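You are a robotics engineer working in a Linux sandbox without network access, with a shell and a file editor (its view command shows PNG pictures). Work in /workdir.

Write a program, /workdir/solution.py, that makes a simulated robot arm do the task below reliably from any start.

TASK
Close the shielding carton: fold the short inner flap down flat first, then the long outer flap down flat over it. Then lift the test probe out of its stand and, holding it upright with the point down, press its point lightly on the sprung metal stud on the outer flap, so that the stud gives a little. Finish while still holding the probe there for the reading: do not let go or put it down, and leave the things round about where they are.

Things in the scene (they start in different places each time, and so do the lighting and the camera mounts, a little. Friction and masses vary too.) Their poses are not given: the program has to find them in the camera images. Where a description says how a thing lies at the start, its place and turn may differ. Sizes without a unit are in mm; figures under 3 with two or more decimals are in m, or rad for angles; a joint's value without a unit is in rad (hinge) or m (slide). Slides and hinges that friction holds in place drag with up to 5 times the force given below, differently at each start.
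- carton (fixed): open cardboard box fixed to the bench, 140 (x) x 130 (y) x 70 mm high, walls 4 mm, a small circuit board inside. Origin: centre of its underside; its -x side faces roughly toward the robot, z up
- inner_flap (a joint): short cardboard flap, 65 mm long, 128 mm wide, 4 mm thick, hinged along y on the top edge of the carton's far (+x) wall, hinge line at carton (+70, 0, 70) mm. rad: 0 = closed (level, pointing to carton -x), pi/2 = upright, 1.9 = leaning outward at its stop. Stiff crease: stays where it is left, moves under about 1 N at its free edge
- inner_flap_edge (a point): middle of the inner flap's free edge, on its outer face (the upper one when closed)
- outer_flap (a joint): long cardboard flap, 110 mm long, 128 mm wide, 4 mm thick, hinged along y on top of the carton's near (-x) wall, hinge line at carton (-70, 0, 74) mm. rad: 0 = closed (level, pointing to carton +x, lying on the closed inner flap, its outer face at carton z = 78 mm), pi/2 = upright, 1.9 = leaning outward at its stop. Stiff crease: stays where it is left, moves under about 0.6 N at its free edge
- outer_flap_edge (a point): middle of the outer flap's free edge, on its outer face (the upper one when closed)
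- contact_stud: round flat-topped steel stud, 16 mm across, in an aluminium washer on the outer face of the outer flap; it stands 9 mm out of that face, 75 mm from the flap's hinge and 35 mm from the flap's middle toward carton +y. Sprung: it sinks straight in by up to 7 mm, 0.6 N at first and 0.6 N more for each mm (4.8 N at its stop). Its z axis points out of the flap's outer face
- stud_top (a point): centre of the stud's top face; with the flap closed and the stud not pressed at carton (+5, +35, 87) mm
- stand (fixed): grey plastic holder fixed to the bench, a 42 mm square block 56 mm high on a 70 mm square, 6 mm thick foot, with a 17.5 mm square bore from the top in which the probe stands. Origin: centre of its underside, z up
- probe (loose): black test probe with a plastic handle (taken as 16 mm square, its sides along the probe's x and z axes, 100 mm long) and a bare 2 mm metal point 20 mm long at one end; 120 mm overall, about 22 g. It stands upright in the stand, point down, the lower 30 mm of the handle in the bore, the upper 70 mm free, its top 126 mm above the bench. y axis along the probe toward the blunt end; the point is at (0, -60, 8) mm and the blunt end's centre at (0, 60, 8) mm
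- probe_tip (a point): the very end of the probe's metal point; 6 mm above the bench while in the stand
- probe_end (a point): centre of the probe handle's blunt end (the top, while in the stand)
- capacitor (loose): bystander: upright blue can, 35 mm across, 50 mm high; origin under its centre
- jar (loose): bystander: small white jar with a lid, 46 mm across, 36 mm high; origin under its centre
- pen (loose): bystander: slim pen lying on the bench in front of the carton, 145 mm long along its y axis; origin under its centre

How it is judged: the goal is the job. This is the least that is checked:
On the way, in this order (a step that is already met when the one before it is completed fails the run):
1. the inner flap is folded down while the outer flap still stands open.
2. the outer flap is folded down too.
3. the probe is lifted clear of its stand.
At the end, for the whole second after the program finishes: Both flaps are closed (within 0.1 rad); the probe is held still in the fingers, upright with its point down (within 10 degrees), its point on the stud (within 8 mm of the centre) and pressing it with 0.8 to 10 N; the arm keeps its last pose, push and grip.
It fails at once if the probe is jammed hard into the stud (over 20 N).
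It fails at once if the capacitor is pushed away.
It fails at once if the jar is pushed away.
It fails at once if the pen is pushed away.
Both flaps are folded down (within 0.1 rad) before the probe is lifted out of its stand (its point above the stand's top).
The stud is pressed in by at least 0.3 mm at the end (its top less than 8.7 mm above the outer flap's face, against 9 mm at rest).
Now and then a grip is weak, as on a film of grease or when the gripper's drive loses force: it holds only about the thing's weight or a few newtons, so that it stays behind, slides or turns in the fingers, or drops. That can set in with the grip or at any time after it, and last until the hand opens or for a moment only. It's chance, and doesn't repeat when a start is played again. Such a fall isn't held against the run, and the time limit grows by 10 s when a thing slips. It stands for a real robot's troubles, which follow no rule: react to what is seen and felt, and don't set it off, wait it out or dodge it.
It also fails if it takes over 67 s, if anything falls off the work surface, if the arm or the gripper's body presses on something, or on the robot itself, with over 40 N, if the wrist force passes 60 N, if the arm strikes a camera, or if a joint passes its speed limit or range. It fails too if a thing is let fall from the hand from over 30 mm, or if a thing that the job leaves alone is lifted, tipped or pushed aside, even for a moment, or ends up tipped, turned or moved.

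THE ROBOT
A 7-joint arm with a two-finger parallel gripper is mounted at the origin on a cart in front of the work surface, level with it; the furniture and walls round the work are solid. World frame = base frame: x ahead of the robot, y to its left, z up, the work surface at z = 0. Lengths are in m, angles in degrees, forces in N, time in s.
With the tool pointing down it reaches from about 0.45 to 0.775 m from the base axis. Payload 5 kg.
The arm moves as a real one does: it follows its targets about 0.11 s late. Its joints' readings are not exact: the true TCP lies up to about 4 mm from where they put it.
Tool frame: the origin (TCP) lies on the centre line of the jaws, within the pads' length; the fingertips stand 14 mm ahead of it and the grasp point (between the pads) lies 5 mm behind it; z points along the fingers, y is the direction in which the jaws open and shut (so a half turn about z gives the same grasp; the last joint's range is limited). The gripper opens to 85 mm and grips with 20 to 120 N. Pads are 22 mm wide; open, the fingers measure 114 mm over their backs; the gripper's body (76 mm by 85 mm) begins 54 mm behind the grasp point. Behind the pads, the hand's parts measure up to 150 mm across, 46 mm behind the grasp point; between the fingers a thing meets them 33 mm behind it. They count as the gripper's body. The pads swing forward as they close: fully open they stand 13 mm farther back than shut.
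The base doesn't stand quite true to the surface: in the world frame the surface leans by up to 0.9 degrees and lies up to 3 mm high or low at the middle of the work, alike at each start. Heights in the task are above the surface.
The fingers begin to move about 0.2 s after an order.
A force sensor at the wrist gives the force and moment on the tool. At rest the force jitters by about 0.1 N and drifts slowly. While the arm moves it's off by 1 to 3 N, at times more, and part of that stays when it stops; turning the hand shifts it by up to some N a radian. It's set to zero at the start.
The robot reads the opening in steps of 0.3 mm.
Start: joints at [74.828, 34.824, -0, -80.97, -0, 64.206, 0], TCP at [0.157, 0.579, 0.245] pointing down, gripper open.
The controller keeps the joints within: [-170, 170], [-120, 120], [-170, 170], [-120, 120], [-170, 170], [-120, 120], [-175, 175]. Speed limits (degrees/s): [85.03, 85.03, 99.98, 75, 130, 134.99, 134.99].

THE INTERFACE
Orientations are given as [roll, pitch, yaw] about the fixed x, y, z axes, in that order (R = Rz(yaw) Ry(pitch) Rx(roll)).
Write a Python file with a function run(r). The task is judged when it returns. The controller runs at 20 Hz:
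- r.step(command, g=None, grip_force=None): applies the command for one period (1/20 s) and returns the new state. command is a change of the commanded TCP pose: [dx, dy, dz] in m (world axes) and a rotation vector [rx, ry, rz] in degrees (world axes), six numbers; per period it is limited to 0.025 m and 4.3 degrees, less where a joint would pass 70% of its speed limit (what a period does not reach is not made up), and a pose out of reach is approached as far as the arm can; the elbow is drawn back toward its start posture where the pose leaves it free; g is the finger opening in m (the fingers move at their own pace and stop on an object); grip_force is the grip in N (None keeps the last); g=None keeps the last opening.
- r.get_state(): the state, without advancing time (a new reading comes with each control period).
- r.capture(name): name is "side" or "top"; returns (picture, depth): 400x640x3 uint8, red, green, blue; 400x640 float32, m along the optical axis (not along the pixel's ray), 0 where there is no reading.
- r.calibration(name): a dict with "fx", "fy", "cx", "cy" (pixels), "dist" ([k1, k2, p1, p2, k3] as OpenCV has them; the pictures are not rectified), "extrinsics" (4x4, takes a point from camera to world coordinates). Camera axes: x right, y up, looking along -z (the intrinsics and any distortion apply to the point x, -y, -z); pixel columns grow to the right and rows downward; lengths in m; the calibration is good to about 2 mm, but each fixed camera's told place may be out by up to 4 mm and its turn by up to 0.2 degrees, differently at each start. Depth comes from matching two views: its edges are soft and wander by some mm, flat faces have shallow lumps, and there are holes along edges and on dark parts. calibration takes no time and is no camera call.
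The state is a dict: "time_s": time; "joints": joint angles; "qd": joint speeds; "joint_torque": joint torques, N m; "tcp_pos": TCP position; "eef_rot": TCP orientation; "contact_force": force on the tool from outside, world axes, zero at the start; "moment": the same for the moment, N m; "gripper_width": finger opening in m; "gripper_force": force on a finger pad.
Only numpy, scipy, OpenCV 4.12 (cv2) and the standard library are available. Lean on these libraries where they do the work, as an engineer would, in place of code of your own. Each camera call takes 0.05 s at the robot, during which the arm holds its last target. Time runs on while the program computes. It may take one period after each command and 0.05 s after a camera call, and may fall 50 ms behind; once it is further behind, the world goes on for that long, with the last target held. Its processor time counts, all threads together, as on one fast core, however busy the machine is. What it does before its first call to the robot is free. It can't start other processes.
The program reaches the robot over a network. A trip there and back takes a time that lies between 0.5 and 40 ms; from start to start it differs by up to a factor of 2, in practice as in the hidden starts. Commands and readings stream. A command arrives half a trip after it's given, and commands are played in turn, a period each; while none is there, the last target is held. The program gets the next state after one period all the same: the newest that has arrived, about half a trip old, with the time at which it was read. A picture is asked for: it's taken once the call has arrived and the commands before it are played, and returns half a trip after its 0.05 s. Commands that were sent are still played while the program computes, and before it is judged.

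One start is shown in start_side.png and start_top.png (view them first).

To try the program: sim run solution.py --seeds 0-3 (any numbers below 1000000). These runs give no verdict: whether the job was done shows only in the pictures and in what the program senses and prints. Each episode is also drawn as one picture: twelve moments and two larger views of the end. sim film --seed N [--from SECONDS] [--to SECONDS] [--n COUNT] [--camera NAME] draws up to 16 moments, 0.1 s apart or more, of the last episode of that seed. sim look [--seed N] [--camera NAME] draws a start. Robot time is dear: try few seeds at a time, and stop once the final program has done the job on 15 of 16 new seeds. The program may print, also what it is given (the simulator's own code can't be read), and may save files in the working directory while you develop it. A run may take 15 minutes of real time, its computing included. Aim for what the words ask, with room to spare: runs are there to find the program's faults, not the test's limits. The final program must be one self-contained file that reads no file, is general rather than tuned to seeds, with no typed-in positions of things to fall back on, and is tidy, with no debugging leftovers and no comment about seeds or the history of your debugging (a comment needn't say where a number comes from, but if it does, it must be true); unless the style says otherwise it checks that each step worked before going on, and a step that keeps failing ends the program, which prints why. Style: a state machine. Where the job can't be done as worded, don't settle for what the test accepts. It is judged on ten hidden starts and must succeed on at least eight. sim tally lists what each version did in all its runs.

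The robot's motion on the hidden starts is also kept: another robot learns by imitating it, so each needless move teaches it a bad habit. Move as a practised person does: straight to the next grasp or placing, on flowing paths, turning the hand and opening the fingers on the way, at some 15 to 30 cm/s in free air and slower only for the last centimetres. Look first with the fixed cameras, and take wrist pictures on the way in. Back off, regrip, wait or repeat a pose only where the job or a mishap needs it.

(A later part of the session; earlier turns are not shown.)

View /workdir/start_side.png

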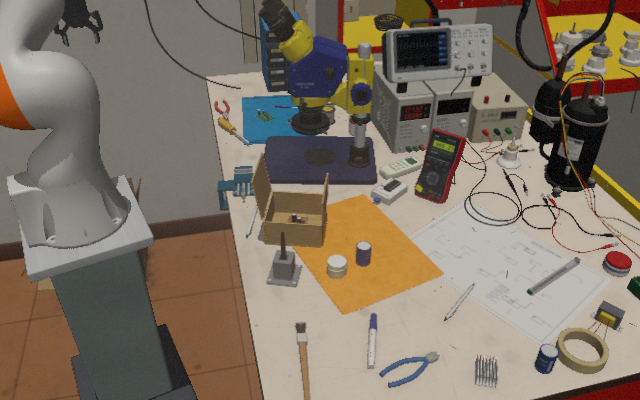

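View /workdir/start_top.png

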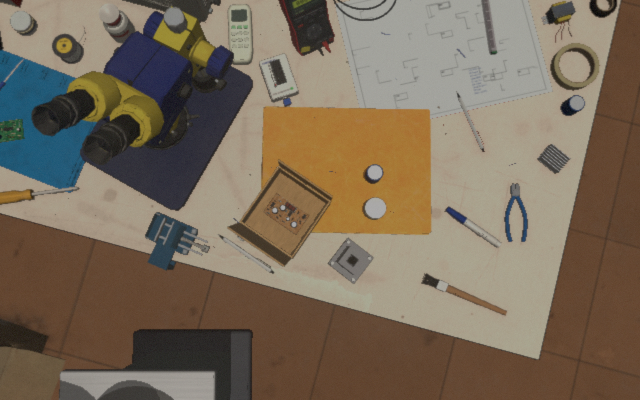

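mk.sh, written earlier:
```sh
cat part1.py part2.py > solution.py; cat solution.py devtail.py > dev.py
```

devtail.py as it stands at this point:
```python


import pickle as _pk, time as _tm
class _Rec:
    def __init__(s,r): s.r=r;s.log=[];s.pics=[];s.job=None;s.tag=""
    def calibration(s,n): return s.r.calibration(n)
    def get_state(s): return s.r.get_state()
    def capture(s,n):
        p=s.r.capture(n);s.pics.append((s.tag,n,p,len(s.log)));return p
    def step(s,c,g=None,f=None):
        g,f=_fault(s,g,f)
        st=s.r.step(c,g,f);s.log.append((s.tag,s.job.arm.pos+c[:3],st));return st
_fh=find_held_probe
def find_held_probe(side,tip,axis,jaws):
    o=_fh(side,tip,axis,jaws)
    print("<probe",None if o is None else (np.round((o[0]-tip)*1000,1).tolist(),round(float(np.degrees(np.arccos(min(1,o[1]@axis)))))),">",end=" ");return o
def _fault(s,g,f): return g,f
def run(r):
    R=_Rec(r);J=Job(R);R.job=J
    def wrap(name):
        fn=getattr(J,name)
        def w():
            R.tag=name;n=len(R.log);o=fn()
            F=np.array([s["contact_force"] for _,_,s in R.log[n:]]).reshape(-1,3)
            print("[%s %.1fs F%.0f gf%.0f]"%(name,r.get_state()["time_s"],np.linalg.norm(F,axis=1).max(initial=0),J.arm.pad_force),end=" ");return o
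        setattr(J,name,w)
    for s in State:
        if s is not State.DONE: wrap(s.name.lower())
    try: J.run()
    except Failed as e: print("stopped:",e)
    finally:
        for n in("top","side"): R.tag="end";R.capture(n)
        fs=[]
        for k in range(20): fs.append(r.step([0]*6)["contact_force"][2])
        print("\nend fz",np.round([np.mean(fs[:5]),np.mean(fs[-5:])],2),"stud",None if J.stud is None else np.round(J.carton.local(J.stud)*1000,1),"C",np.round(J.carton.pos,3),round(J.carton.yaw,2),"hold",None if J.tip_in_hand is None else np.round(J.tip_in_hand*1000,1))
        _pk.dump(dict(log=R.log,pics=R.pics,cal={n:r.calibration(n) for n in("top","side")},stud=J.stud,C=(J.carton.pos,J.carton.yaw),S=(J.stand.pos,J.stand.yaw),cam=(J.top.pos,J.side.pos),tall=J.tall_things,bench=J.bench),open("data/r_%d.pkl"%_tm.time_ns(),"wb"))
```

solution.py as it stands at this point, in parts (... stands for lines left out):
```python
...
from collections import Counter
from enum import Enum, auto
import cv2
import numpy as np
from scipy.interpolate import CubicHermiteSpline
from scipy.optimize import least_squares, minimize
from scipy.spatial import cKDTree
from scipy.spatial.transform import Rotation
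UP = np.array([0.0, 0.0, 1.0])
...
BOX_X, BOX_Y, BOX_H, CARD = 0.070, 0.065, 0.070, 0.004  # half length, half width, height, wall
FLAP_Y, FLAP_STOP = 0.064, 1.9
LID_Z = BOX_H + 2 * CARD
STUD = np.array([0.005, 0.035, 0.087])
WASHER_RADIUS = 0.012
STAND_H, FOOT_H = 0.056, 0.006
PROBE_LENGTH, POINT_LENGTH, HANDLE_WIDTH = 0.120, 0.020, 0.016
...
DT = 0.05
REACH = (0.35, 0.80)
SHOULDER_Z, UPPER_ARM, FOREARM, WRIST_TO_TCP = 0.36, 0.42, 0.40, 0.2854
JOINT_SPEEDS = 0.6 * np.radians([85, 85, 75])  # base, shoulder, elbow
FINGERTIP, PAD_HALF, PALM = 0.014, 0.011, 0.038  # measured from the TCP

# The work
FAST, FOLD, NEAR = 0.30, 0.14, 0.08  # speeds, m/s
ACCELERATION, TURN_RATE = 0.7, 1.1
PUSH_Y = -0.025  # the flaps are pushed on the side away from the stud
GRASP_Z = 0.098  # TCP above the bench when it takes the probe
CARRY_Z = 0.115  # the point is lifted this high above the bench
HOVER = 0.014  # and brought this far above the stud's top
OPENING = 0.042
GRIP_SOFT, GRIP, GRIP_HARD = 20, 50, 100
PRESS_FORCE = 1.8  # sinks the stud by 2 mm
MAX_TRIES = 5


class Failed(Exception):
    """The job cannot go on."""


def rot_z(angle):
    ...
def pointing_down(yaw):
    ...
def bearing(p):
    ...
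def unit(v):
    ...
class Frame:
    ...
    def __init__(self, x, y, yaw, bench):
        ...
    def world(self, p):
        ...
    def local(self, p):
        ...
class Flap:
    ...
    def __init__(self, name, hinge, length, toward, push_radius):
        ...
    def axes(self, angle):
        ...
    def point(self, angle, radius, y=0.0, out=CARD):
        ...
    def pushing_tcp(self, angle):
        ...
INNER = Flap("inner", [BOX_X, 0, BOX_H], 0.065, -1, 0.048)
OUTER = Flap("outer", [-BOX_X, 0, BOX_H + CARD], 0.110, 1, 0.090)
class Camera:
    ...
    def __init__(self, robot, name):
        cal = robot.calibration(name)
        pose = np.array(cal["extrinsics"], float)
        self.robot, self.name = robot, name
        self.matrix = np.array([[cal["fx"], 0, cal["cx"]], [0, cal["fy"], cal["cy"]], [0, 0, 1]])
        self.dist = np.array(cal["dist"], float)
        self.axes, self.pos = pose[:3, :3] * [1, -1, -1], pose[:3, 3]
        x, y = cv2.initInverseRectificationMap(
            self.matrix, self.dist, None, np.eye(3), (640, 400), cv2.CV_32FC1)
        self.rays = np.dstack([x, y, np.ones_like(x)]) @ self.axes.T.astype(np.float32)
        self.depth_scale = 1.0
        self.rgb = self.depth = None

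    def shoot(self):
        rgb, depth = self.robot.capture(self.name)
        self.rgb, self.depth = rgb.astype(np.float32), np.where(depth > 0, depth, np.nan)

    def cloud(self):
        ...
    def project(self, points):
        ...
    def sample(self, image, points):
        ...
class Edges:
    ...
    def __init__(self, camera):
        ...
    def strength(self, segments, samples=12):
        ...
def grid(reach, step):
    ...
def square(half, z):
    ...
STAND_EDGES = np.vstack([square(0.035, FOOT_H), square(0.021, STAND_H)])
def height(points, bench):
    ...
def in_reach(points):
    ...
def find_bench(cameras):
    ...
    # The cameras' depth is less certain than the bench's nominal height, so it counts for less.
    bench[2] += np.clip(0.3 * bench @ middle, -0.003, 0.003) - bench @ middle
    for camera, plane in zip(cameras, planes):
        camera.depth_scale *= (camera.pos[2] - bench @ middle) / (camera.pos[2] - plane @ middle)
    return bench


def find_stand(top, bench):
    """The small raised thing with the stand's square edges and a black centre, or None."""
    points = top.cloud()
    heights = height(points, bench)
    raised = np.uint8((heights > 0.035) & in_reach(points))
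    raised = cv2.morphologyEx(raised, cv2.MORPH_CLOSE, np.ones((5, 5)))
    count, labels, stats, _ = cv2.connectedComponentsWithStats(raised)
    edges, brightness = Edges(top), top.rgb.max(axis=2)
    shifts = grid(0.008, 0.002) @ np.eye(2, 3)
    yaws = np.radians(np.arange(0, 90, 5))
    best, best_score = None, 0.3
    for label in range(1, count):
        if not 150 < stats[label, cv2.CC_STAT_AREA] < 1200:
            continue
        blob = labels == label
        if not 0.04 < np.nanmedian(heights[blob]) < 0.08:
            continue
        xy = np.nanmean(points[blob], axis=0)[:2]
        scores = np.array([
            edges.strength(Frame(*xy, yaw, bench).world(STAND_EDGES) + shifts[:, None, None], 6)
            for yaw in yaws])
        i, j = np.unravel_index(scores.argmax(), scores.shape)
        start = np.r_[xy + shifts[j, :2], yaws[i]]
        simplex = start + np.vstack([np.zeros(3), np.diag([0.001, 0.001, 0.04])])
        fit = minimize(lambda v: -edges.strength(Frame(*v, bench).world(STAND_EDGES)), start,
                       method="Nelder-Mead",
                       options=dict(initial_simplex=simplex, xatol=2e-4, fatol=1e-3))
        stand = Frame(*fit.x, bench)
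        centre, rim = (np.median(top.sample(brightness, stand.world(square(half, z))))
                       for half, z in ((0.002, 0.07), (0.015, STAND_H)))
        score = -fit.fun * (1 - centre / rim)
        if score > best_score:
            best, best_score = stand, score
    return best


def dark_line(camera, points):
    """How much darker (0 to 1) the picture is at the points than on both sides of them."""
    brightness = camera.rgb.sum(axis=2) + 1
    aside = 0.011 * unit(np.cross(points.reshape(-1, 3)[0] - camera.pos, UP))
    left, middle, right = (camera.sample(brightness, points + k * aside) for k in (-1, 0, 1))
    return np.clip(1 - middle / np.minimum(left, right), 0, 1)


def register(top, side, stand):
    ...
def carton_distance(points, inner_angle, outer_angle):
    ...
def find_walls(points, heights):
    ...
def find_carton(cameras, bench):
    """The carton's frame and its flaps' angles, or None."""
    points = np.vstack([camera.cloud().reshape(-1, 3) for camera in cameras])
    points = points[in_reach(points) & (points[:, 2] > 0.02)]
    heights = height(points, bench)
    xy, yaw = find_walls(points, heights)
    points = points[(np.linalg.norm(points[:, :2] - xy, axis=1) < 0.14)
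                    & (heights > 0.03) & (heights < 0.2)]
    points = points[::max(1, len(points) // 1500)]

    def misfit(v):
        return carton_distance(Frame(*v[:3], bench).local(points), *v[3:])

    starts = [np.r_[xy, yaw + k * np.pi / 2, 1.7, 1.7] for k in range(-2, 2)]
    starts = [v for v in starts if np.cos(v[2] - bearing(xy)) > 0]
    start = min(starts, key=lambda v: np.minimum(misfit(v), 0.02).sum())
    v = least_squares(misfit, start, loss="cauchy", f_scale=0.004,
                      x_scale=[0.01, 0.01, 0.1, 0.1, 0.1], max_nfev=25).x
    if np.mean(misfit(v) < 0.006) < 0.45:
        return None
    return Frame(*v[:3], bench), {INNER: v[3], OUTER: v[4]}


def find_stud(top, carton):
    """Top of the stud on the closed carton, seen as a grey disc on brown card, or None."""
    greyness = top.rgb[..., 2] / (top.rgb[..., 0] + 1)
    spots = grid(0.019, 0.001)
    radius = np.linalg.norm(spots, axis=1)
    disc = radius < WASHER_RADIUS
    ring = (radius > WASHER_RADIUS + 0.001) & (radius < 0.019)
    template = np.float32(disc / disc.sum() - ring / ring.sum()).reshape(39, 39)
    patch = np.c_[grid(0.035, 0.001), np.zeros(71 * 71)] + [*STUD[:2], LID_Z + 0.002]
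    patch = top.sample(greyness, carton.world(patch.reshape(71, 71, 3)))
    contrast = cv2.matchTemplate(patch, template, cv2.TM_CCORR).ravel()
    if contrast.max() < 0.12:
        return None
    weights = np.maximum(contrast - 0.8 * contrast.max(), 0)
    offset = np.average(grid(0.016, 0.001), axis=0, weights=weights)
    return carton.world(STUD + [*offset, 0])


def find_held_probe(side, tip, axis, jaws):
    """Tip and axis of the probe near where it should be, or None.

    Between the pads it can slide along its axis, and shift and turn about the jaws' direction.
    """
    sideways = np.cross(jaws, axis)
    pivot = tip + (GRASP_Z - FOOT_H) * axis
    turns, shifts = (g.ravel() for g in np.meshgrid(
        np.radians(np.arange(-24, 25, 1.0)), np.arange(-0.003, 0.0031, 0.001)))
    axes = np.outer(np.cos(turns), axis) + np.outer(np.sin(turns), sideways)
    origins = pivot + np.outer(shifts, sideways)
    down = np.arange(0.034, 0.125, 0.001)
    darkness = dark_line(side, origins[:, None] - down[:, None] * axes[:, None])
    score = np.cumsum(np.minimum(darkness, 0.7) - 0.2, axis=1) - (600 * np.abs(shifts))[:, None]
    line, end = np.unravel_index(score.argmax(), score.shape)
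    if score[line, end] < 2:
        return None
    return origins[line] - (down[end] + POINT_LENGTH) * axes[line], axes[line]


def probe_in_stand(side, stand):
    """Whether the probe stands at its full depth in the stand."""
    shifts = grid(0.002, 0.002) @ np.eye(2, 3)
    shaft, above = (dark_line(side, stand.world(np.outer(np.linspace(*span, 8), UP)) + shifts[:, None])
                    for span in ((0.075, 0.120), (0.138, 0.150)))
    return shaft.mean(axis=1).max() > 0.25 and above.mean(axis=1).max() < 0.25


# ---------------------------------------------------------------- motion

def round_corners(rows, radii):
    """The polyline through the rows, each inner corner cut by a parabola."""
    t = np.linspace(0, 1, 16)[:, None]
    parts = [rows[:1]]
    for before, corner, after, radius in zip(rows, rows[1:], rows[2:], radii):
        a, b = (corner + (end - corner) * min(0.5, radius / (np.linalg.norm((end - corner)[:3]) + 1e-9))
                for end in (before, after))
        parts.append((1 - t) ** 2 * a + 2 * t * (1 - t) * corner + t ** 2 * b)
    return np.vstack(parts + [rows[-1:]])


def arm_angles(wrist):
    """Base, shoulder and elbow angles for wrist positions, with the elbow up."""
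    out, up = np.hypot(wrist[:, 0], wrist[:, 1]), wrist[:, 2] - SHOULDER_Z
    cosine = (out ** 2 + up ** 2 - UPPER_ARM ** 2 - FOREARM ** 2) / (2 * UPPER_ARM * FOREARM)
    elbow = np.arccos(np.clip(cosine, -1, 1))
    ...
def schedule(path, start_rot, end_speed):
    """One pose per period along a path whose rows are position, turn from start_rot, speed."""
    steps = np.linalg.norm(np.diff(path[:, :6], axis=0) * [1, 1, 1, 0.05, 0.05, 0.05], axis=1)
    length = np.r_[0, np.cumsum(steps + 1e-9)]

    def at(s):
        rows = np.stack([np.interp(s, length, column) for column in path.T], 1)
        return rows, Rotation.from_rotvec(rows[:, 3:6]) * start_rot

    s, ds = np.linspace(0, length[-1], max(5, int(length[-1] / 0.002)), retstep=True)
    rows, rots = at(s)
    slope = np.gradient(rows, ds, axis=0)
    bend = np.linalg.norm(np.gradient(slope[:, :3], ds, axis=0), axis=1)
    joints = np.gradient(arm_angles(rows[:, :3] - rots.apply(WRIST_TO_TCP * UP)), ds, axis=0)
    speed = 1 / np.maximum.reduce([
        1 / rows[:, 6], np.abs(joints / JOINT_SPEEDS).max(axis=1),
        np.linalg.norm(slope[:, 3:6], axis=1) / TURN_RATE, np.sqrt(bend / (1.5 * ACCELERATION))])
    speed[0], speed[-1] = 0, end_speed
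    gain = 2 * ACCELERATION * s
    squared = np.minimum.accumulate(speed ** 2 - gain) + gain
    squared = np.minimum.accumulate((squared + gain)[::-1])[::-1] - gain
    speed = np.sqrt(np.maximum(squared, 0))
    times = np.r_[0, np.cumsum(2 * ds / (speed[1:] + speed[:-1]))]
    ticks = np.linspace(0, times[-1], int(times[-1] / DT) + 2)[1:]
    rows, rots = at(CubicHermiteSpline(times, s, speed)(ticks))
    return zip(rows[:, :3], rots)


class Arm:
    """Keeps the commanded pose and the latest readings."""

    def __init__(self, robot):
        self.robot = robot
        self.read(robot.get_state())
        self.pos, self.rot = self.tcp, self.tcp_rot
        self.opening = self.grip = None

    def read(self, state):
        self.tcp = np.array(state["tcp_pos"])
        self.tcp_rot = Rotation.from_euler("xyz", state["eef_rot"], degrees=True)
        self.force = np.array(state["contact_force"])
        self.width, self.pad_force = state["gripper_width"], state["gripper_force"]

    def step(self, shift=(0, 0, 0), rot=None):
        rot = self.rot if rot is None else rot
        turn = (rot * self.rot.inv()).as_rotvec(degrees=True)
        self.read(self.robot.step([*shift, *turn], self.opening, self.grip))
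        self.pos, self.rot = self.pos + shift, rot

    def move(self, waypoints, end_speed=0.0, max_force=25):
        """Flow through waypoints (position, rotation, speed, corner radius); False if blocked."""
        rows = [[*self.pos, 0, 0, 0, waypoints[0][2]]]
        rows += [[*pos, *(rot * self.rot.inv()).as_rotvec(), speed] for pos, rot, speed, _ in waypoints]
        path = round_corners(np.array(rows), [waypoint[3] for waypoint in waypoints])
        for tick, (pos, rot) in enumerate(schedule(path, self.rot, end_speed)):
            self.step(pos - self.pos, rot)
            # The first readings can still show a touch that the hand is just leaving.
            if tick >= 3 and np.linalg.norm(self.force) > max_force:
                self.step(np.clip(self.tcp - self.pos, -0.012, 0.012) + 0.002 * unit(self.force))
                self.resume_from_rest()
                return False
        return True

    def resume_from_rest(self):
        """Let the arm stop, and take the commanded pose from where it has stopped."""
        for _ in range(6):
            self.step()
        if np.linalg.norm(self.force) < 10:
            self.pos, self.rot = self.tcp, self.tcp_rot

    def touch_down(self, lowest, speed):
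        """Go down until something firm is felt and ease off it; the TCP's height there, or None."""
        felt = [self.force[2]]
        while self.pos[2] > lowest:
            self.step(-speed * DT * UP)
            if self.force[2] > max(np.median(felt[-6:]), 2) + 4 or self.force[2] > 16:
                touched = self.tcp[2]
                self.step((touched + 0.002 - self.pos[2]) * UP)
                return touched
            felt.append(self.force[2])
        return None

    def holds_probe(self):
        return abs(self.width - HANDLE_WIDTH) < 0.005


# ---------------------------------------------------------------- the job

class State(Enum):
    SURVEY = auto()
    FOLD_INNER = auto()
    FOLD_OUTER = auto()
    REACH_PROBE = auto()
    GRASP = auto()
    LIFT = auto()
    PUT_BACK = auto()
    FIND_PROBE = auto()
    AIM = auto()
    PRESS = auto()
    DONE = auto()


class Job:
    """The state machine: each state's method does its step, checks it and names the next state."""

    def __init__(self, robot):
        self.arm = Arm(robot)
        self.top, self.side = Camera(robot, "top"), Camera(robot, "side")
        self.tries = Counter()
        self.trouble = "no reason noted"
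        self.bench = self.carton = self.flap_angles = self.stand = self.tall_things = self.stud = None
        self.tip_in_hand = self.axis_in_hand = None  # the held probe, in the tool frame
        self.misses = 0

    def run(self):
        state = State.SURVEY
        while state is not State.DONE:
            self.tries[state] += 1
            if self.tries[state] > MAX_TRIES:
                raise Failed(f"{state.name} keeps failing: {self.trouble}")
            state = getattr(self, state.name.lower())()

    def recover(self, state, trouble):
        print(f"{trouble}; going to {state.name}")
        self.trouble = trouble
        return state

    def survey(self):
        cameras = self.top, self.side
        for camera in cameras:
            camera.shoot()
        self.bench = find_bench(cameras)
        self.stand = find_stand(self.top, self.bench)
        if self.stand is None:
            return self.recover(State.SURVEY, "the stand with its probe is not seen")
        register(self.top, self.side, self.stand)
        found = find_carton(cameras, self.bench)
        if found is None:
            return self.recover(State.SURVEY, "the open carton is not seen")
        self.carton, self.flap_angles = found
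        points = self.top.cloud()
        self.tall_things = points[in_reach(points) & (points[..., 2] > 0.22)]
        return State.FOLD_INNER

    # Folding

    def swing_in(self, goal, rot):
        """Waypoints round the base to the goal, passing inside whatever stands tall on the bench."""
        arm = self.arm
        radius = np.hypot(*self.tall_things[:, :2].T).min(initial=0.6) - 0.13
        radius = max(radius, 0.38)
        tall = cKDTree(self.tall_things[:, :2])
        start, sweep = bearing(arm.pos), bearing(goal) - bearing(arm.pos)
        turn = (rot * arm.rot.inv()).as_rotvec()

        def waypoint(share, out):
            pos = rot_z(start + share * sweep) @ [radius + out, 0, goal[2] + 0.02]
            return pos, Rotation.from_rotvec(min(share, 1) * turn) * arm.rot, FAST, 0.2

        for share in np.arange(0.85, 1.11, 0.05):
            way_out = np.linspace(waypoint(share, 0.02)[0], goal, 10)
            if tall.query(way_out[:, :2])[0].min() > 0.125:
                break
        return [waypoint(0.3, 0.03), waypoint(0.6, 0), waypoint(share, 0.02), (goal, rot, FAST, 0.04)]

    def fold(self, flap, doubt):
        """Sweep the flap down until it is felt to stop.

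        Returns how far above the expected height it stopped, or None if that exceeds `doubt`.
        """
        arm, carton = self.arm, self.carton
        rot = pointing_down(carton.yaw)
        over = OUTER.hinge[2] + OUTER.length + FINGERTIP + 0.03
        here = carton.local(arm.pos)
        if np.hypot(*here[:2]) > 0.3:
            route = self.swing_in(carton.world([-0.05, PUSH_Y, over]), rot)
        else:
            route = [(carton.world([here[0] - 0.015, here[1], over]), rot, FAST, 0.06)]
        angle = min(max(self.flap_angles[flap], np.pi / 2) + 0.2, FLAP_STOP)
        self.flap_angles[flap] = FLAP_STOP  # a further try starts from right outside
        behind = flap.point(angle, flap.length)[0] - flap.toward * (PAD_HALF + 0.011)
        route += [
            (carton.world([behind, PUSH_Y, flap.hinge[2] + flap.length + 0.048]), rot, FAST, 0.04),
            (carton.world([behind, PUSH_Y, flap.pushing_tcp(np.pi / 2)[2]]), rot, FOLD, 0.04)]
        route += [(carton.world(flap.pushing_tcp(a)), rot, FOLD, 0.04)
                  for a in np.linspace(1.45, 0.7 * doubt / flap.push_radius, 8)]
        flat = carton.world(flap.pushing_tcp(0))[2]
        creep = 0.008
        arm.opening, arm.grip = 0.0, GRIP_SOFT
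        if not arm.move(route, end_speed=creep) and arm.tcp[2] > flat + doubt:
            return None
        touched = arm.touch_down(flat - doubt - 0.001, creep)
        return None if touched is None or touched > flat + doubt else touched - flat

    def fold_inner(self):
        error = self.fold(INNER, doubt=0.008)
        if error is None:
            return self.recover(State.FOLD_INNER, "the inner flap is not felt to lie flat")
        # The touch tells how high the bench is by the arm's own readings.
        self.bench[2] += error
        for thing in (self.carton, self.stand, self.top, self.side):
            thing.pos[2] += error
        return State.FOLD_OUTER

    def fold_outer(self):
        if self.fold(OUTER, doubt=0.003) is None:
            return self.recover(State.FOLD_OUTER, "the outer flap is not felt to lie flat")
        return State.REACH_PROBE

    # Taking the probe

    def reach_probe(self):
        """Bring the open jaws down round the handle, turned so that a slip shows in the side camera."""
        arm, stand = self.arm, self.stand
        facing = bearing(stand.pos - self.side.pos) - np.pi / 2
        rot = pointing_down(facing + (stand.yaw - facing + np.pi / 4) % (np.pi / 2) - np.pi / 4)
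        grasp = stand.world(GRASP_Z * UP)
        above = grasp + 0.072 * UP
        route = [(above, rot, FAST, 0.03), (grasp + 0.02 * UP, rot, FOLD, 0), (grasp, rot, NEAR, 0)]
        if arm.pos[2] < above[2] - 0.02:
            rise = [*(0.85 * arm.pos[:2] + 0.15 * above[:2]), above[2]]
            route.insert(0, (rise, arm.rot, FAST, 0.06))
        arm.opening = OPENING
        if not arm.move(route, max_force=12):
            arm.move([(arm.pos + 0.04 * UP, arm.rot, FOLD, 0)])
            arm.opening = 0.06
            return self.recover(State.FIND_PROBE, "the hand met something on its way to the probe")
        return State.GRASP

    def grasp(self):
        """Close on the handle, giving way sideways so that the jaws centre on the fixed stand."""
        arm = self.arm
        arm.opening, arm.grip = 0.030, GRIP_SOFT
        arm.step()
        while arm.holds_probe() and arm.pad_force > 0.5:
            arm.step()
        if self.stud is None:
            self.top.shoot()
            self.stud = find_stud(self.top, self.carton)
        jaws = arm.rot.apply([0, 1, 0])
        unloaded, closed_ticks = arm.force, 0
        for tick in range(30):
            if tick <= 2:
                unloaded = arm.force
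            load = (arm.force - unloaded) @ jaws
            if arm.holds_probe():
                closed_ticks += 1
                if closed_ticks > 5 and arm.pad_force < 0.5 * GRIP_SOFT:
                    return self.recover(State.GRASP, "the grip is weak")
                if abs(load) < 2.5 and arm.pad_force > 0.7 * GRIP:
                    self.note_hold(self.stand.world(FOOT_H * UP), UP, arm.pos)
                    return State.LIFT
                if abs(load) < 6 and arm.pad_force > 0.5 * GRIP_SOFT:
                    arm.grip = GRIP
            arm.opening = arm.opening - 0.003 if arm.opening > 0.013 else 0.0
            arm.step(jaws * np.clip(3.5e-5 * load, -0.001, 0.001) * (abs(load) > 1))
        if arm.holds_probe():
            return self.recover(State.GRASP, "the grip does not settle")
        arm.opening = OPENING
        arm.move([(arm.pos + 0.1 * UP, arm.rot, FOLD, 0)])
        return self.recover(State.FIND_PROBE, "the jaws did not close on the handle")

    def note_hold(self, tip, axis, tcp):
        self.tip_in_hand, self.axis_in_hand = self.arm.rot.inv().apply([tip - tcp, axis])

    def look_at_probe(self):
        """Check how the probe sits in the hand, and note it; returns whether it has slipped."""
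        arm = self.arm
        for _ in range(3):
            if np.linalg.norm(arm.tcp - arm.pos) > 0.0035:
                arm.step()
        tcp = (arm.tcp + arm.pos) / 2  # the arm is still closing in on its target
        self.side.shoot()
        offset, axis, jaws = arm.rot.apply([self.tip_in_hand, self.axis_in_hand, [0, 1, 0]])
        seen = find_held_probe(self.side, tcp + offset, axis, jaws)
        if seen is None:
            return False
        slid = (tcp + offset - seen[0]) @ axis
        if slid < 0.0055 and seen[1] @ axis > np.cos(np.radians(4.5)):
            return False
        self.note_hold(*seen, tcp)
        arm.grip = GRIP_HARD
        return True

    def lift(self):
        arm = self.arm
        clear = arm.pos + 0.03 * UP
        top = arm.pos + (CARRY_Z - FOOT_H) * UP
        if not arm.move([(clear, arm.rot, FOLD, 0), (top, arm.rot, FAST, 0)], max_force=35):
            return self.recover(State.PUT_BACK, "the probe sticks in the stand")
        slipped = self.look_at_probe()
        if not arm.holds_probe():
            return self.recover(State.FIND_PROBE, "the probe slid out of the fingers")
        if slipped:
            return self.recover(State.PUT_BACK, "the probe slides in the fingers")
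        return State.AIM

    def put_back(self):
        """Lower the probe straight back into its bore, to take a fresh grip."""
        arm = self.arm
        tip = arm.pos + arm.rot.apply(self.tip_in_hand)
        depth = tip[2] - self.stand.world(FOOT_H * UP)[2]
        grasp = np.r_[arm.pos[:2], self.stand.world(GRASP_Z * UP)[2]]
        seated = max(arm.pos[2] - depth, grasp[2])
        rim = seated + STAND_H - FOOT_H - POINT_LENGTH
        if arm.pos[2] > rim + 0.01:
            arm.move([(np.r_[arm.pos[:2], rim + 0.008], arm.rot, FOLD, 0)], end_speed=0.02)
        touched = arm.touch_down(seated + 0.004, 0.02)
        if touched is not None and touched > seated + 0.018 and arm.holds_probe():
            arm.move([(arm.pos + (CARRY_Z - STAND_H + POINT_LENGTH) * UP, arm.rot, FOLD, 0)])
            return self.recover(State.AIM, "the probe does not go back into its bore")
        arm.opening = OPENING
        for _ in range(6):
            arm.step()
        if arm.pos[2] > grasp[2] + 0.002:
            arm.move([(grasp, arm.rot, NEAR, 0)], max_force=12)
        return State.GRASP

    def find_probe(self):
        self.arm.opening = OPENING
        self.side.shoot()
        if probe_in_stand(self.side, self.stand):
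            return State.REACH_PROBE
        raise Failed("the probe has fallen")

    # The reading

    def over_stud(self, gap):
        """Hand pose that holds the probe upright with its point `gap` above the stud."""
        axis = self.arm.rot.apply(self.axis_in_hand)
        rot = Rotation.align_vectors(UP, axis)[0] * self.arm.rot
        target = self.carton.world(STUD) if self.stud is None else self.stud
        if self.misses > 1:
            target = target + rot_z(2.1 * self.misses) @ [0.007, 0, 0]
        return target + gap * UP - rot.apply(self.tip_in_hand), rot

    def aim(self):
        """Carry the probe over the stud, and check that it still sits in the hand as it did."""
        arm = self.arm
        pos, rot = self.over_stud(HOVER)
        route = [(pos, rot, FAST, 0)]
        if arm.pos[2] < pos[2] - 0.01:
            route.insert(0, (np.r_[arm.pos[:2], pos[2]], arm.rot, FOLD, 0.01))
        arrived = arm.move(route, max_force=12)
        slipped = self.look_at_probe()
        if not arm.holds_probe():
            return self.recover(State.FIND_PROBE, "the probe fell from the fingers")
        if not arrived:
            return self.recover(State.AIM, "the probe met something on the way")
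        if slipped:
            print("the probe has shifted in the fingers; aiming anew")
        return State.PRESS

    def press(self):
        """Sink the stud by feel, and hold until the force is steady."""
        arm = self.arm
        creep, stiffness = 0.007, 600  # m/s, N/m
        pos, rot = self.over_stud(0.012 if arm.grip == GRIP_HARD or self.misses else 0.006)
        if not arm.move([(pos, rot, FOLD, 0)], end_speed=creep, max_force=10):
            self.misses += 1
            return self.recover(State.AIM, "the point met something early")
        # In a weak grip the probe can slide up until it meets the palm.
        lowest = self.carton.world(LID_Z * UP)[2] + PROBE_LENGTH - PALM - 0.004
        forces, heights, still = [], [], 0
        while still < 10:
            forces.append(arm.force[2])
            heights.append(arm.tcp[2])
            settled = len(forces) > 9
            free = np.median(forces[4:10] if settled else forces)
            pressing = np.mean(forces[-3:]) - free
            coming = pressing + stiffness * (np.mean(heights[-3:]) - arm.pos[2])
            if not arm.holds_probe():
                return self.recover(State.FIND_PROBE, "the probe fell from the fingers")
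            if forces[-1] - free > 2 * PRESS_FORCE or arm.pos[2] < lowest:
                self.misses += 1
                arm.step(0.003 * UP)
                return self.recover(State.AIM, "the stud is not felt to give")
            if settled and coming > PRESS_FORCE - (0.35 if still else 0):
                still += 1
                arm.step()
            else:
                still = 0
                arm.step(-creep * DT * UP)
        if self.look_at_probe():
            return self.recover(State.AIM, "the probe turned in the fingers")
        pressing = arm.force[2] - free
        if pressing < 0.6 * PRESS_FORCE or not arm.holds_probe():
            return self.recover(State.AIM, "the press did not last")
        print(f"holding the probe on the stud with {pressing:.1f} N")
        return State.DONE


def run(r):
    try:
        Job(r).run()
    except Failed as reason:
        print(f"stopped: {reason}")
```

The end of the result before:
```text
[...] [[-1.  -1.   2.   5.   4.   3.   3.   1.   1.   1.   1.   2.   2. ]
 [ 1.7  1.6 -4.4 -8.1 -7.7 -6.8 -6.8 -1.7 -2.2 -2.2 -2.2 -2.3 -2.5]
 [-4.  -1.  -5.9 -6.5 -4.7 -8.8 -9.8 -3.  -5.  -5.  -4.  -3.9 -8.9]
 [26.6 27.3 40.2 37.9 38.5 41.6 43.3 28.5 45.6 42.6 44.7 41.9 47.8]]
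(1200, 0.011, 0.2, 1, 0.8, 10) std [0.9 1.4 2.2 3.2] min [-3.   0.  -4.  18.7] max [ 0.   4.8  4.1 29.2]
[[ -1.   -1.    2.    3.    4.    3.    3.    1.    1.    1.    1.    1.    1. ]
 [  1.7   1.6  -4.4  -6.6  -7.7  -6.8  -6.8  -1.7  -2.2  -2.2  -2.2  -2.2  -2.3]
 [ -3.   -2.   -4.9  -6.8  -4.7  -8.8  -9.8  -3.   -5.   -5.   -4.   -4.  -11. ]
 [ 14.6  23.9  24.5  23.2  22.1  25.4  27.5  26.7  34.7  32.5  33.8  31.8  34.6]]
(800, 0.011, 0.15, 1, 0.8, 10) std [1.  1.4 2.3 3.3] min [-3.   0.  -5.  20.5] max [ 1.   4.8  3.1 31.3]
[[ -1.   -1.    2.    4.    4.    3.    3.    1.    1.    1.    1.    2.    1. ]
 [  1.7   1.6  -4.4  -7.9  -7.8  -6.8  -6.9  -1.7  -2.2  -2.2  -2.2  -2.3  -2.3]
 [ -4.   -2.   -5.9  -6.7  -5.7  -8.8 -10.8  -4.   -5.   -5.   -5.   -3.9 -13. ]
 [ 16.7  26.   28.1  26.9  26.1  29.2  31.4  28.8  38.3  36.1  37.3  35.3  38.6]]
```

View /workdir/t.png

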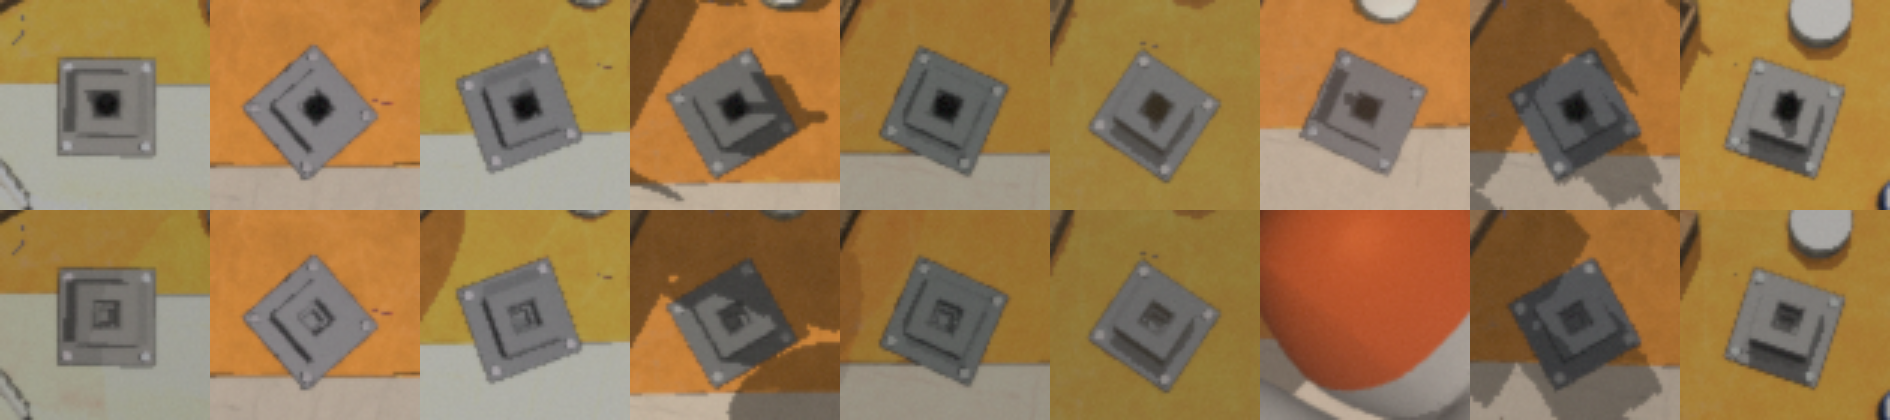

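```bash
cd /workdir; python3 - <<'E'
s=open("part1.py").read()
def rep(a,b):
    global s
    assert s.count(a)==1,a
    s=s.replace(a,b)
rep('''    brightness = camera.rgb.sum(axis=2) + 1
    aside = 0.011 * unit(np.cross(points.reshape(-1, 3)[0] - camera.pos, UP))
    left, middle, right = (camera.sample(brightness, points + k * aside) for k in (-1, 0, 1))
    return np.clip(1 - middle / np.minimum(left, right), 0, 1)
''','''    aside = 0.011 * unit(np.cross(points.reshape(-1, 3)[0] - camera.pos, UP))
    left, middle, right = (camera.sample(camera.grey, points + k * aside) for k in (-1, 0, 1))
    behind, black = np.minimum(left, right), np.percentile(middle, 1)  # haze lifts the black
    return np.clip((behind - middle) / np.maximum(behind - 0.9 * black, 12), 0, 1)
''')
rep("self.rgb = self.depth = None","self.rgb = self.grey = self.depth = None")
rep('''np.where(depth > 0, depth, np.nan)
''','''np.where(depth > 0, depth, np.nan)
        self.grey = cv2.cvtColor(self.rgb, cv2.COLOR_RGB2GRAY)
''')
rep("edges, brightness = Edges(top), top.rgb.max(axis=2)","edges = Edges(top)")
rep("best, best_score = None, 0.3","best, best_score = None, 0.1")
rep('''        centre, rim = (np.median(top.sample(brightness, stand.world(square(half, z))))
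                       for half, z in ((0.002, 0.07), (0.015, STAND_H)))
        score = -fit.fun * (1 - centre / rim)
''','''        centre, rim = stand_shades(top, stand)
        score = -fit.fun * (1 - centre / rim)
''')
rep('''def find_stand(top''','''def stand_shades(top, stand):
    """Brightness of the stand's centre, and of the darker part of the top face round it."""
    centre, rim = (top.sample(top.grey, stand.world(np.vstack([edges[:, 0], edges.mean(axis=1)])))
                   for edges in (square(0.002, 0.07), square(0.015, STAND_H)))
    return np.mean(centre), np.percentile(rim, 25)


def find_stand(top''')
a=s.index("def find_held_probe")
s=s[:a]+'''def find_held_probe(side, tip, axis, jaws):
    """Tip and axis of the probe near where it should be in the hand, or None.

    Between the pads it can slide along its axis, and shift and turn about the jaws' direction.
    """
    sideways = np.cross(jaws, axis)
    pivot = tip + GRASP_HEIGHT * axis
    turns, shifts = (g.ravel() for g in np.meshgrid(
        np.radians(np.arange(-24, 25, 1.0)), np.arange(-0.003, 0.0031, 0.001)))
    axes = np.outer(np.cos(turns), axis) + np.outer(np.sin(turns), sideways)
    origins = pivot + np.outer(shifts, sideways)
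    down = np.arange(0.034, 0.125, 0.001)
    darkness = dark_line(side, origins[:, None] - down[:, None] * axes[:, None])
    score = np.cumsum(darkness - 0.25, axis=1) - (1000 * np.abs(shifts))[:, None]
    line, end = np.unravel_index(score.argmax(), score.shape)
    if score[line, end] < 6:
        return None
    return origins[line] - (down[end] + POINT_LENGTH) * axes[line], axes[line]


def find_standing_probe(top, side, stand, shades):
    """Tip and axis of a probe that is in the stand or perched on its rim, or None."""
    mouth = stand.world((STAND_H + 0.002) * UP)
    leans = grid(0.7, 0.025)
    axes = np.c_[leans, np.ones(len(leans))]
    axes /= np.linalg.norm(axes, axis=1, keepdims=True)
    handles = mouth + np.linspace(0.02, 0.1, 17)[:, None] * axes[:, None]
    from_side = dark_line(side, handles)[:, :10].mean(axis=1)
    black, rim = shades
    from_top = np.clip((rim - top.sample(top.grey, handles)) / (rim - black), 0, 1)
    trace = np.linalg.norm(top.project(handles[:, -1]) - top.project(mouth), axis=1)
    best = np.argmax(from_side + 0.1 * trace * (from_top.mean(axis=1) - 0.65))
    if from_side[best] < 0.45:
        return None
    if np.linalg.norm(leans[best]) < 0.14:
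        column = stand.world(np.outer(np.linspace(0.075, 0.150, 16), UP))
        darkness = dark_line(side, column + (grid(0.004, 0.002) @ np.eye(2, 3))[:, None]).max(axis=0)
        if darkness[-3:].mean() < 0.4:
            return stand.world(FOOT_H * UP), UP
    return mouth - POINT_LENGTH * axes[best], axes[best]
'''
rep("GRASP_Z = 0.098  # TCP above the bench when it takes the probe","GRASP_HEIGHT = 0.092  # from the probe's tip to the TCP")
rep("GRIP_SOFT, GRIP, GRIP_HARD = 20, 50, 100","GRIP_SOFT, GRIP = 20, 50")
rep("MAX_TRIES = 5","MAX_TRIES = 7\n# Aim offsets after a miss: along the side camera's view, which it judges poorly, then across it.\nSEARCH = [(0, 0), (0.009, 0), (-0.009, 0), (0.018, 0), (0, 0.009), (0, -0.009)]")
open("part1.py","w").write(s)

s=open("part2.py").read()
s="\n\n"+s[s.index("# ---------------------------------------------------------------- motion"):]
a=s.index("    def move(");b=s.index("    def touch_down")
s=s[:a]+'''    def move(self, waypoints, end_speed=0.0, max_force=25, keep_going=None):
        """Flow through waypoints (position, rotation, speed, corner radius); False if cut short."""
        rows = [[*self.pos, 0, 0, 0, waypoints[0][2]]]
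        rows += [[*pos, *(rot * self.rot.inv()).as_rotvec(), speed] for pos, rot, speed, _ in waypoints]
        path = round_corners(np.array(rows), [waypoint[3] for waypoint in waypoints])
        for tick, (pos, rot) in enumerate(schedule(path, self.rot, end_speed)):
            self.step(pos - self.pos, rot)
            # The first readings can still show a touch that the hand is just leaving.
            if tick >= 3 and np.linalg.norm(self.force) > max_force:
                self.recoil()
                return False
            if keep_going and not keep_going():
                return False
        return True

    def recoil(self):
        """Draw the target back to just short of where the hand met something."""
        goal = self.tcp + 0.003 * unit(self.force)
        for _ in range(5):
            self.step(np.clip(goal - self.pos, -0.009, 0.009))

    def rise(self, by):
        self.move([(self.pos + by * UP, self.rot, FOLD, 0)])

    def open_to(self, opening):
        """Open the fingers, and wait until they have."""
        self.opening = opening
        for _ in range(15):
            if self.width > opening - 0.008:
                break
            self.step()

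'''+s[b:]
rep("return abs(self.width - HANDLE_WIDTH) < 0.005","return abs(self.width - HANDLE_WIDTH) < 0.004")
rep('''        self.tip_in_hand = self.axis_in_hand = None  # the held probe, in the tool frame
        self.misses = 0
''','''        self.shades = None  # of the probe and the stand's top, seen from above
        self.standing = None  # the probe's tip and axis before it is grasped
        self.tip_in_hand = self.axis_in_hand = None  # and in the tool frame once it is held
        self.hold_is_sure = True  # the stand, not the camera, tells how the probe sits in the hand
        self.misses = 0
''')
rep('''        self.carton, self.flap_angles = found
''','''        self.carton, self.flap_angles = found
        self.shades = stand_shades(self.top, self.stand)
''')
rep('''        self.bench[2] += error
        for thing in (self.carton, self.stand, self.top, self.side):
            thing.pos[2] += error
        return State.FOLD_OUTER
''','''        self.shift_scene(error * UP)
        self.standing = self.stand.world(FOOT_H * UP), UP
        return State.FOLD_OUTER
''')
rep('''    # Folding
''','''    def shift_scene(self, shift):
        """Move all that was seen, to agree with what the arm has felt."""
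        for thing in (self.carton, self.stand, self.top, self.side):
            thing.pos += shift
        if self.stud is not None:
            self.stud += shift

    # Folding
''')
rep("self.bench = self.carton = self.flap_angles","self.carton = self.flap_angles")
s=s.replace("self.bench","bench")
a=s.index("    # Taking the probe")
s=s[:a]+'''    # Taking the probe

    def reach_probe(self):
        """Bring the open jaws down round the handle, turned so that a slip shows in the side camera."""
        arm = self.arm
        tip, axis = self.standing
        facing = bearing(self.stand.pos - self.side.pos) - np.pi / 2
        yaw = facing + (self.stand.yaw - facing + np.pi / 4) % (np.pi / 2) - np.pi / 4
        rot = Rotation.align_vectors(axis, UP)[0] * pointing_down(yaw)
        grasp = tip + GRASP_HEIGHT * axis
        above = grasp + 0.072 * axis
        last_speed = NEAR if self.hold_is_sure else 0.025
        route = [(above, rot, FAST, 0.03), (grasp + 0.048 * axis, rot, 2 * last_speed, 0),
                 (grasp + 0.035 * axis, rot, 1.5 * last_speed, 0), (grasp, rot, last_speed, 0)]
        arm.opening = OPENING if self.hold_is_sure else 1.5 * OPENING
        if np.linalg.norm(arm.pos[:2] - above[:2]) < 0.01:
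            arm.open_to(arm.opening)
            route = route[1:] if arm.pos[2] > route[1][0][2] else route[-1:]
        elif arm.pos[2] < above[2] - 0.02:
            rise = [*(0.85 * arm.pos[:2] + 0.15 * above[:2]), above[2]]
            route.insert(0, (rise, arm.rot, FAST, 0.06))
        if not arm.move(route, max_force=10):
            return self.recover(State.FIND_PROBE, "the hand met something on its way to the probe")
        return State.GRASP

    def grasp(self):
        """Close on the handle, giving way sideways so that the jaws centre on it."""
        arm = self.arm
        if arm.width < 0.025:
            arm.open_to(0.030)
        arm.opening, arm.grip = 0.030, GRIP_SOFT
        arm.step()
        if self.stud is None:
            self.top.shoot()
            self.stud = find_stud(self.top, self.carton)
        jaws = arm.rot.apply([0, 1, 0])
        unloaded, closed_ticks = arm.force, 0
        for tick in range(36):
            if tick <= 2:
                unloaded = arm.force
            load = (arm.force - unloaded) @ jaws
            if arm.holds_probe():
                closed_ticks += 1
                if closed_ticks > 5 and arm.pad_force < 0.5 * GRIP_SOFT:
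                    return self.recover(State.GRASP, "the grip is weak")
                if abs(load) < 2.5 and arm.pad_force > 0.7 * GRIP:
                    self.note_grasp(jaws)
                    return State.LIFT
                if abs(load) < 6 and arm.pad_force > 0.5 * GRIP_SOFT:
                    arm.grip = GRIP
            arm.opening = arm.opening - 0.003 if arm.opening > 0.013 else 0.0
            arm.step(jaws * np.clip(3.5e-5 * load, -0.001, 0.001) * (abs(load) > 1))
        if arm.width > 0.5 * HANDLE_WIDTH:
            return self.recover(State.GRASP, "the grip does not settle")
        return self.recover(State.FIND_PROBE, "the jaws closed on nothing")

    def note_grasp(self, jaws):
        """The probe now lies midway between the jaws, wherever the cameras put it."""
        tip, axis = self.standing
        shift = jaws * ((self.arm.pos - tip) @ jaws)
        if self.hold_is_sure:
            self.shift_scene(shift)
        self.standing = tip + shift, axis
        self.note_hold(*self.standing, self.arm.pos)
        self.misses = 0

    def note_hold(self, tip, axis, tcp):
        self.tip_in_hand, self.axis_in_hand = self.arm.rot.inv().apply([tip - tcp, axis])

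    def note_point_height(self, z):
        """Slide the noted probe along its axis until its point is at height z."""
        tip = self.arm.tcp + self.arm.rot.apply(self.tip_in_hand)
        self.tip_in_hand = self.tip_in_hand + (z - tip[2]) * self.axis_in_hand

    def upright_at(self, point):
        """Hand pose that holds the probe upright with its tip at the point."""
        rot = Rotation.align_vectors(UP, self.arm.rot.apply(self.axis_in_hand))[0] * self.arm.rot
        return point - rot.apply(self.tip_in_hand), rot

    def look_at_probe(self):
        """See how the probe sits in the hand, and note it; whether it has slid and has turned."""
        arm = self.arm
        for _ in range(3):
            if np.linalg.norm(arm.tcp - arm.pos) > 0.0035:
                arm.step()
        tcp = (arm.tcp + arm.pos) / 2  # the arm is still closing in on its target
        self.side.shoot()
        offset, axis, jaws = arm.rot.apply([self.tip_in_hand, self.axis_in_hand, [0, 1, 0]])
        seen = find_held_probe(self.side, tcp + offset, axis, jaws) if arm.holds_probe() else None
        if seen is None:
            return False, False
        slide = (tcp + offset - seen[0]) @ axis
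        slid, turned = slide > 0.0065, seen[1] @ axis < np.cos(np.radians(5.5))
        if turned or not self.hold_is_sure:
            self.note_hold(seen[0] + (0 if slid else slide) * seen[1], seen[1], tcp)
            self.hold_is_sure = False
        elif slid:
            self.tip_in_hand = self.tip_in_hand - slide * self.axis_in_hand
        return slid, turned

    def lift(self):
        arm = self.arm
        start = arm.pos
        clear = start + 0.03 * self.standing[1]
        top = self.upright_at(np.r_[self.standing[0][:2], self.stand.pos[2] + CARRY_Z])
        lifted = arm.move([(clear, arm.rot, FOLD, 0.01), (*top, FAST, 0)], max_force=35,
                          keep_going=arm.holds_probe)
        if not arm.holds_probe():
            # The probe has risen no more than the hand, less the length that slid through.
            slid_through = PROBE_LENGTH - GRASP_HEIGHT + FINGERTIP
            in_bore = arm.tcp[2] - start[2] - slid_through < STAND_H - FOOT_H - POINT_LENGTH
            return self.recover(State.REACH_PROBE if in_bore and self.hold_is_sure else State.FIND_PROBE,
                                "the probe slid out of the fingers")
        if not lifted:
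            return self.recover(State.PUT_BACK, "the probe sticks in the stand")
        slid, _ = self.look_at_probe()
        if slid and self.hold_is_sure:
            return self.recover(State.PUT_BACK, "the probe slides in the fingers")
        return State.AIM

    def put_back(self):
        """Lower the probe straight back into its bore, to take a fresh grip."""
        arm = self.arm
        seated = self.standing[0][2] - arm.rot.apply(self.tip_in_hand)[2]
        at_rim = seated + STAND_H - FOOT_H - POINT_LENGTH
        if arm.pos[2] > at_rim + 0.01:
            arm.move([(np.r_[arm.pos[:2], at_rim + 0.007], arm.rot, FOLD, 0)], end_speed=0.02)
        touched = arm.touch_down(seated + 0.005, 0.02)
        if touched is not None and touched > seated + 0.018 and arm.holds_probe():
            arm.rise(CARRY_Z - STAND_H + POINT_LENGTH)
            return self.recover(State.AIM, "the probe does not go back into its bore")
        arm.open_to(OPENING)
        if arm.touch_down(self.standing[0][2] + GRASP_HEIGHT, 0.02) is not None:
            return self.recover(State.FIND_PROBE, "the probe has not sunk into its bore")
        return State.GRASP

    def find_probe(self):
        """Clear the top camera's view of the stand, and see whether the probe stands there."""
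        arm = self.arm
        arm.opening = OPENING
        aside = self.carton.world([*STUD[:2], CARRY_Z + GRASP_HEIGHT])
        route = [(aside, pointing_down(arm.rot.as_euler("xyz")[2]), FAST, 0)]
        if arm.pos[2] < aside[2] - 0.02:
            route.insert(0, (np.r_[arm.pos[:2], aside[2]], arm.rot, FOLD, 0.02))
        arm.move(route)
        for _ in range(3):
            arm.step()
        self.top.shoot()
        self.side.shoot()
        self.standing = find_standing_probe(self.top, self.side, self.stand, self.shades)
        if self.standing is None:
            raise Failed("the probe has fallen away from its stand, and cannot be taken upright")
        self.hold_is_sure = self.standing[1] is UP
        return State.REACH_PROBE

    # The reading

    def over_stud(self, gap):
        """Hand pose that holds the point `gap` above the stud."""
        stud = self.carton.world(STUD) if self.stud is None else self.stud
        search = rot_z(bearing(stud - self.side.pos)) @ [*SEARCH[self.misses % len(SEARCH)], 0]
        return self.upright_at(stud + search + gap * UP)

    def aim(self):
        """Carry the probe over the stud, and check how it sits in the hand."""
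        arm = self.arm
        pos, rot = self.over_stud(HOVER)
        route = [(pos, rot, FAST, 0)]
        if arm.pos[2] < pos[2] - 0.005:
            route.insert(0, (np.r_[arm.pos[:2], pos[2]], arm.rot, FOLD, 0.005))
        arrived = arm.move(route, max_force=10, keep_going=arm.holds_probe)
        if not arm.holds_probe():
            return self.recover(State.FIND_PROBE, "the probe fell from the fingers")
        if not arrived:
            self.hold_is_sure = False
            arm.rise(0.035)
            self.look_at_probe()
            return self.recover(State.AIM, "the probe met something on the way")
        if any(self.look_at_probe()):
            self.hold_is_sure = False
            print("the probe has shifted in the fingers; aiming anew")
        return State.PRESS

    def press(self):
        """Sink the stud by feel, and hold until the force is steady."""
        arm = self.arm
        creep, stiffness = 0.007, 600  # m/s, N/m
        lid = self.carton.world([*STUD[:2], LID_Z])[2]
        pos, rot = self.over_stud(0.006 if self.hold_is_sure else 0.009)
        route = [(pos, rot, FOLD, 0)]
        if pos[2] > arm.pos[2]:
            route.insert(0, (np.r_[arm.pos[:2], pos[2] + 0.005], arm.rot, FOLD, 0.003))
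        if not arm.move(route, end_speed=creep, max_force=10):
            self.note_point_height(lid)
            return self.recover(State.AIM, "the point met something early")
        # In a weak grip the probe can slide up until it meets the palm.
        lowest = lid + PROBE_LENGTH - PALM - 0.004
        forces, heights, still = [], [], 0
        while still < 10:
            forces.append(arm.force[2])
            heights.append(arm.tcp[2])
            settled = len(forces) > 9
            free = np.median(forces[4:10] if settled else forces)
            pressing = np.mean(forces[-3:]) - free
            coming = pressing + stiffness * (np.mean(heights[-3:]) - arm.pos[2])
            if not arm.holds_probe():
                return self.recover(State.FIND_PROBE, "the probe fell from the fingers")
            if forces[-1] - free > 1.7 * PRESS_FORCE or arm.pos[2] < lowest:
                self.note_point_height(lid)
                # A miss puts the noted hold in doubt; only after a fresh look does the search begin.
                self.misses += not self.hold_is_sure
                self.hold_is_sure = False
                arm.step(0.003 * UP)
                return self.recover(State.AIM, "the stud is not felt to give")
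            if settled and coming > PRESS_FORCE - (0.35 if still else 0):
                still += 1
                arm.step()
            else:
                still = 0
                arm.step(-creep * DT * UP)
        _, turned = self.look_at_probe()
        if turned:
            return self.recover(State.AIM, "the probe turned in the fingers")
        arm.step()
        pressing = arm.force[2] - free
        if pressing < 0.6 * PRESS_FORCE or not arm.holds_probe():
            return self.recover(State.AIM, "the press did not last")
        print(f"holding the probe on the stud with {pressing:.1f} N")
        return State.DONE


def run(r):
    try:
        Job(r).run()
    except Failed as reason:
        print(f"stopped: {reason}")
'''
open("part2.py","w").write(s)
t=open("devtail.py").read().replace(",bench=J.bench",",shades=J.shades")
t=t.replace("def _fault(s",'''_fs=find_standing_probe
def find_standing_probe(top,side,stand,shades):
    o=_fs(top,side,stand,shades)
    print("<standing",None if o is None else (np.round((o[0]-stand.pos)*1000).tolist(),np.round(o[1],2).tolist()),">",end=" ");return o
def _fault(s''')
open("devtail.py","w").write(t)
E
sh mk.sh
cat > t10.py <<'E'
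import re,pickle,glob,numpy as np
src=open("solution.py").read().replace("        if score > best_score:","        SC.append(score)\n        if score > best_score:").replace("    if contrast.max() < 0.12","    SC.append(contrast.max())\n    if contrast.max() < 0.12").replace("    if np.mean(misfit(v) < 0.006) <","    SC.append(np.mean(misfit(v) < 0.006))\n    if np.mean(misfit(v) < 0.006) <")
SC=[];exec(src)
np.set_printoptions(precision=2,suppress=True,linewidth=200)
class R:
    def __init__(s,c): s.c=c;s.p={}
    def calibration(s,n): return s.c[n]
    def capture(s,n): return s.p[n]
import sys
for f in sorted(glob.glob("data/r_*"))[int(sys.argv[1]):]:
    d=pickle.load(open(f,"rb"));r=R(d["cal"]);r.p={p[1]:p[2] for p in d["pics"][:2]}
    cams=[Camera(r,n) for n in("top","side")];[c.shoot() for c in cams];b=find_bench(cams);SC.clear();S=find_stand(cams[0],b);o=[np.sort(SC)[::-1][:3]]
    p=cams[1].pos.copy();register(*cams,S);SC.clear();C,A=find_carton(cams,b);sh=stand_shades(cams[0],S);st=find_standing_probe(*cams,S,sh)
    r.p["top"]=[p for p in d["pics"] if p[0]=="grasp"][0][2];cams[0].shoot();find_stud(cams[0],C)
    r.p={p[1]:p[2] for p in d["pics"][-2:]};[c.shoot() for c in cams];e=find_standing_probe(*cams,S,sh)
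    print(o,"carton,stud",np.array(SC),"reg",(cams[1].pos-p)*1000,"start seated",st is not None and st[1] is UP,"end",e)
E
python3 t10.py 4
```

```text
[array([ 1.11, -0.6 , -0.88])] carton,stud [0.79 0.4 ] reg [-0.12  1.04  1.06] start seated True end None
[array([ 1.11, -0.37, -1.15])] carton,stud [0.79 0.35] reg [0.03 1.06 0.99] start seated True end None
[array([ 1.12,  0.28, -0.54])] carton,stud [0.82 0.38] reg [-0.66  3.01  2.43] start seated True end None
[array([1.2])] carton,stud [0.77 0.37] reg [ 1.77 -0.93  0.  ] start seated True end None
[array([ 1.07,  0.18, -0.47])] carton,stud [0.68 0.38] reg [ 2.64 -0.3   1.1 ] start seated False end None
[array([ 0.75, -0.47, -0.71])] carton,stud [0.73 0.34] reg [-0.89 -0.55 -1.05] start seated True end None
[array([ 0.67, -0.01, -0.79])] carton,stud [0.78 0.36] reg [ 1.55 -0.25  0.52] start seated True end None
[array([ 0.92,  0.01, -0.97])] carton,stud [0.69 0.37] reg [-2.6  -0.76 -2.14] start seated True end None
[array([ 1.23, -0.18, -1.05])] carton,stud [0.76 0.37] reg [ 4.81 -0.66  2.16] start seated True end None
```

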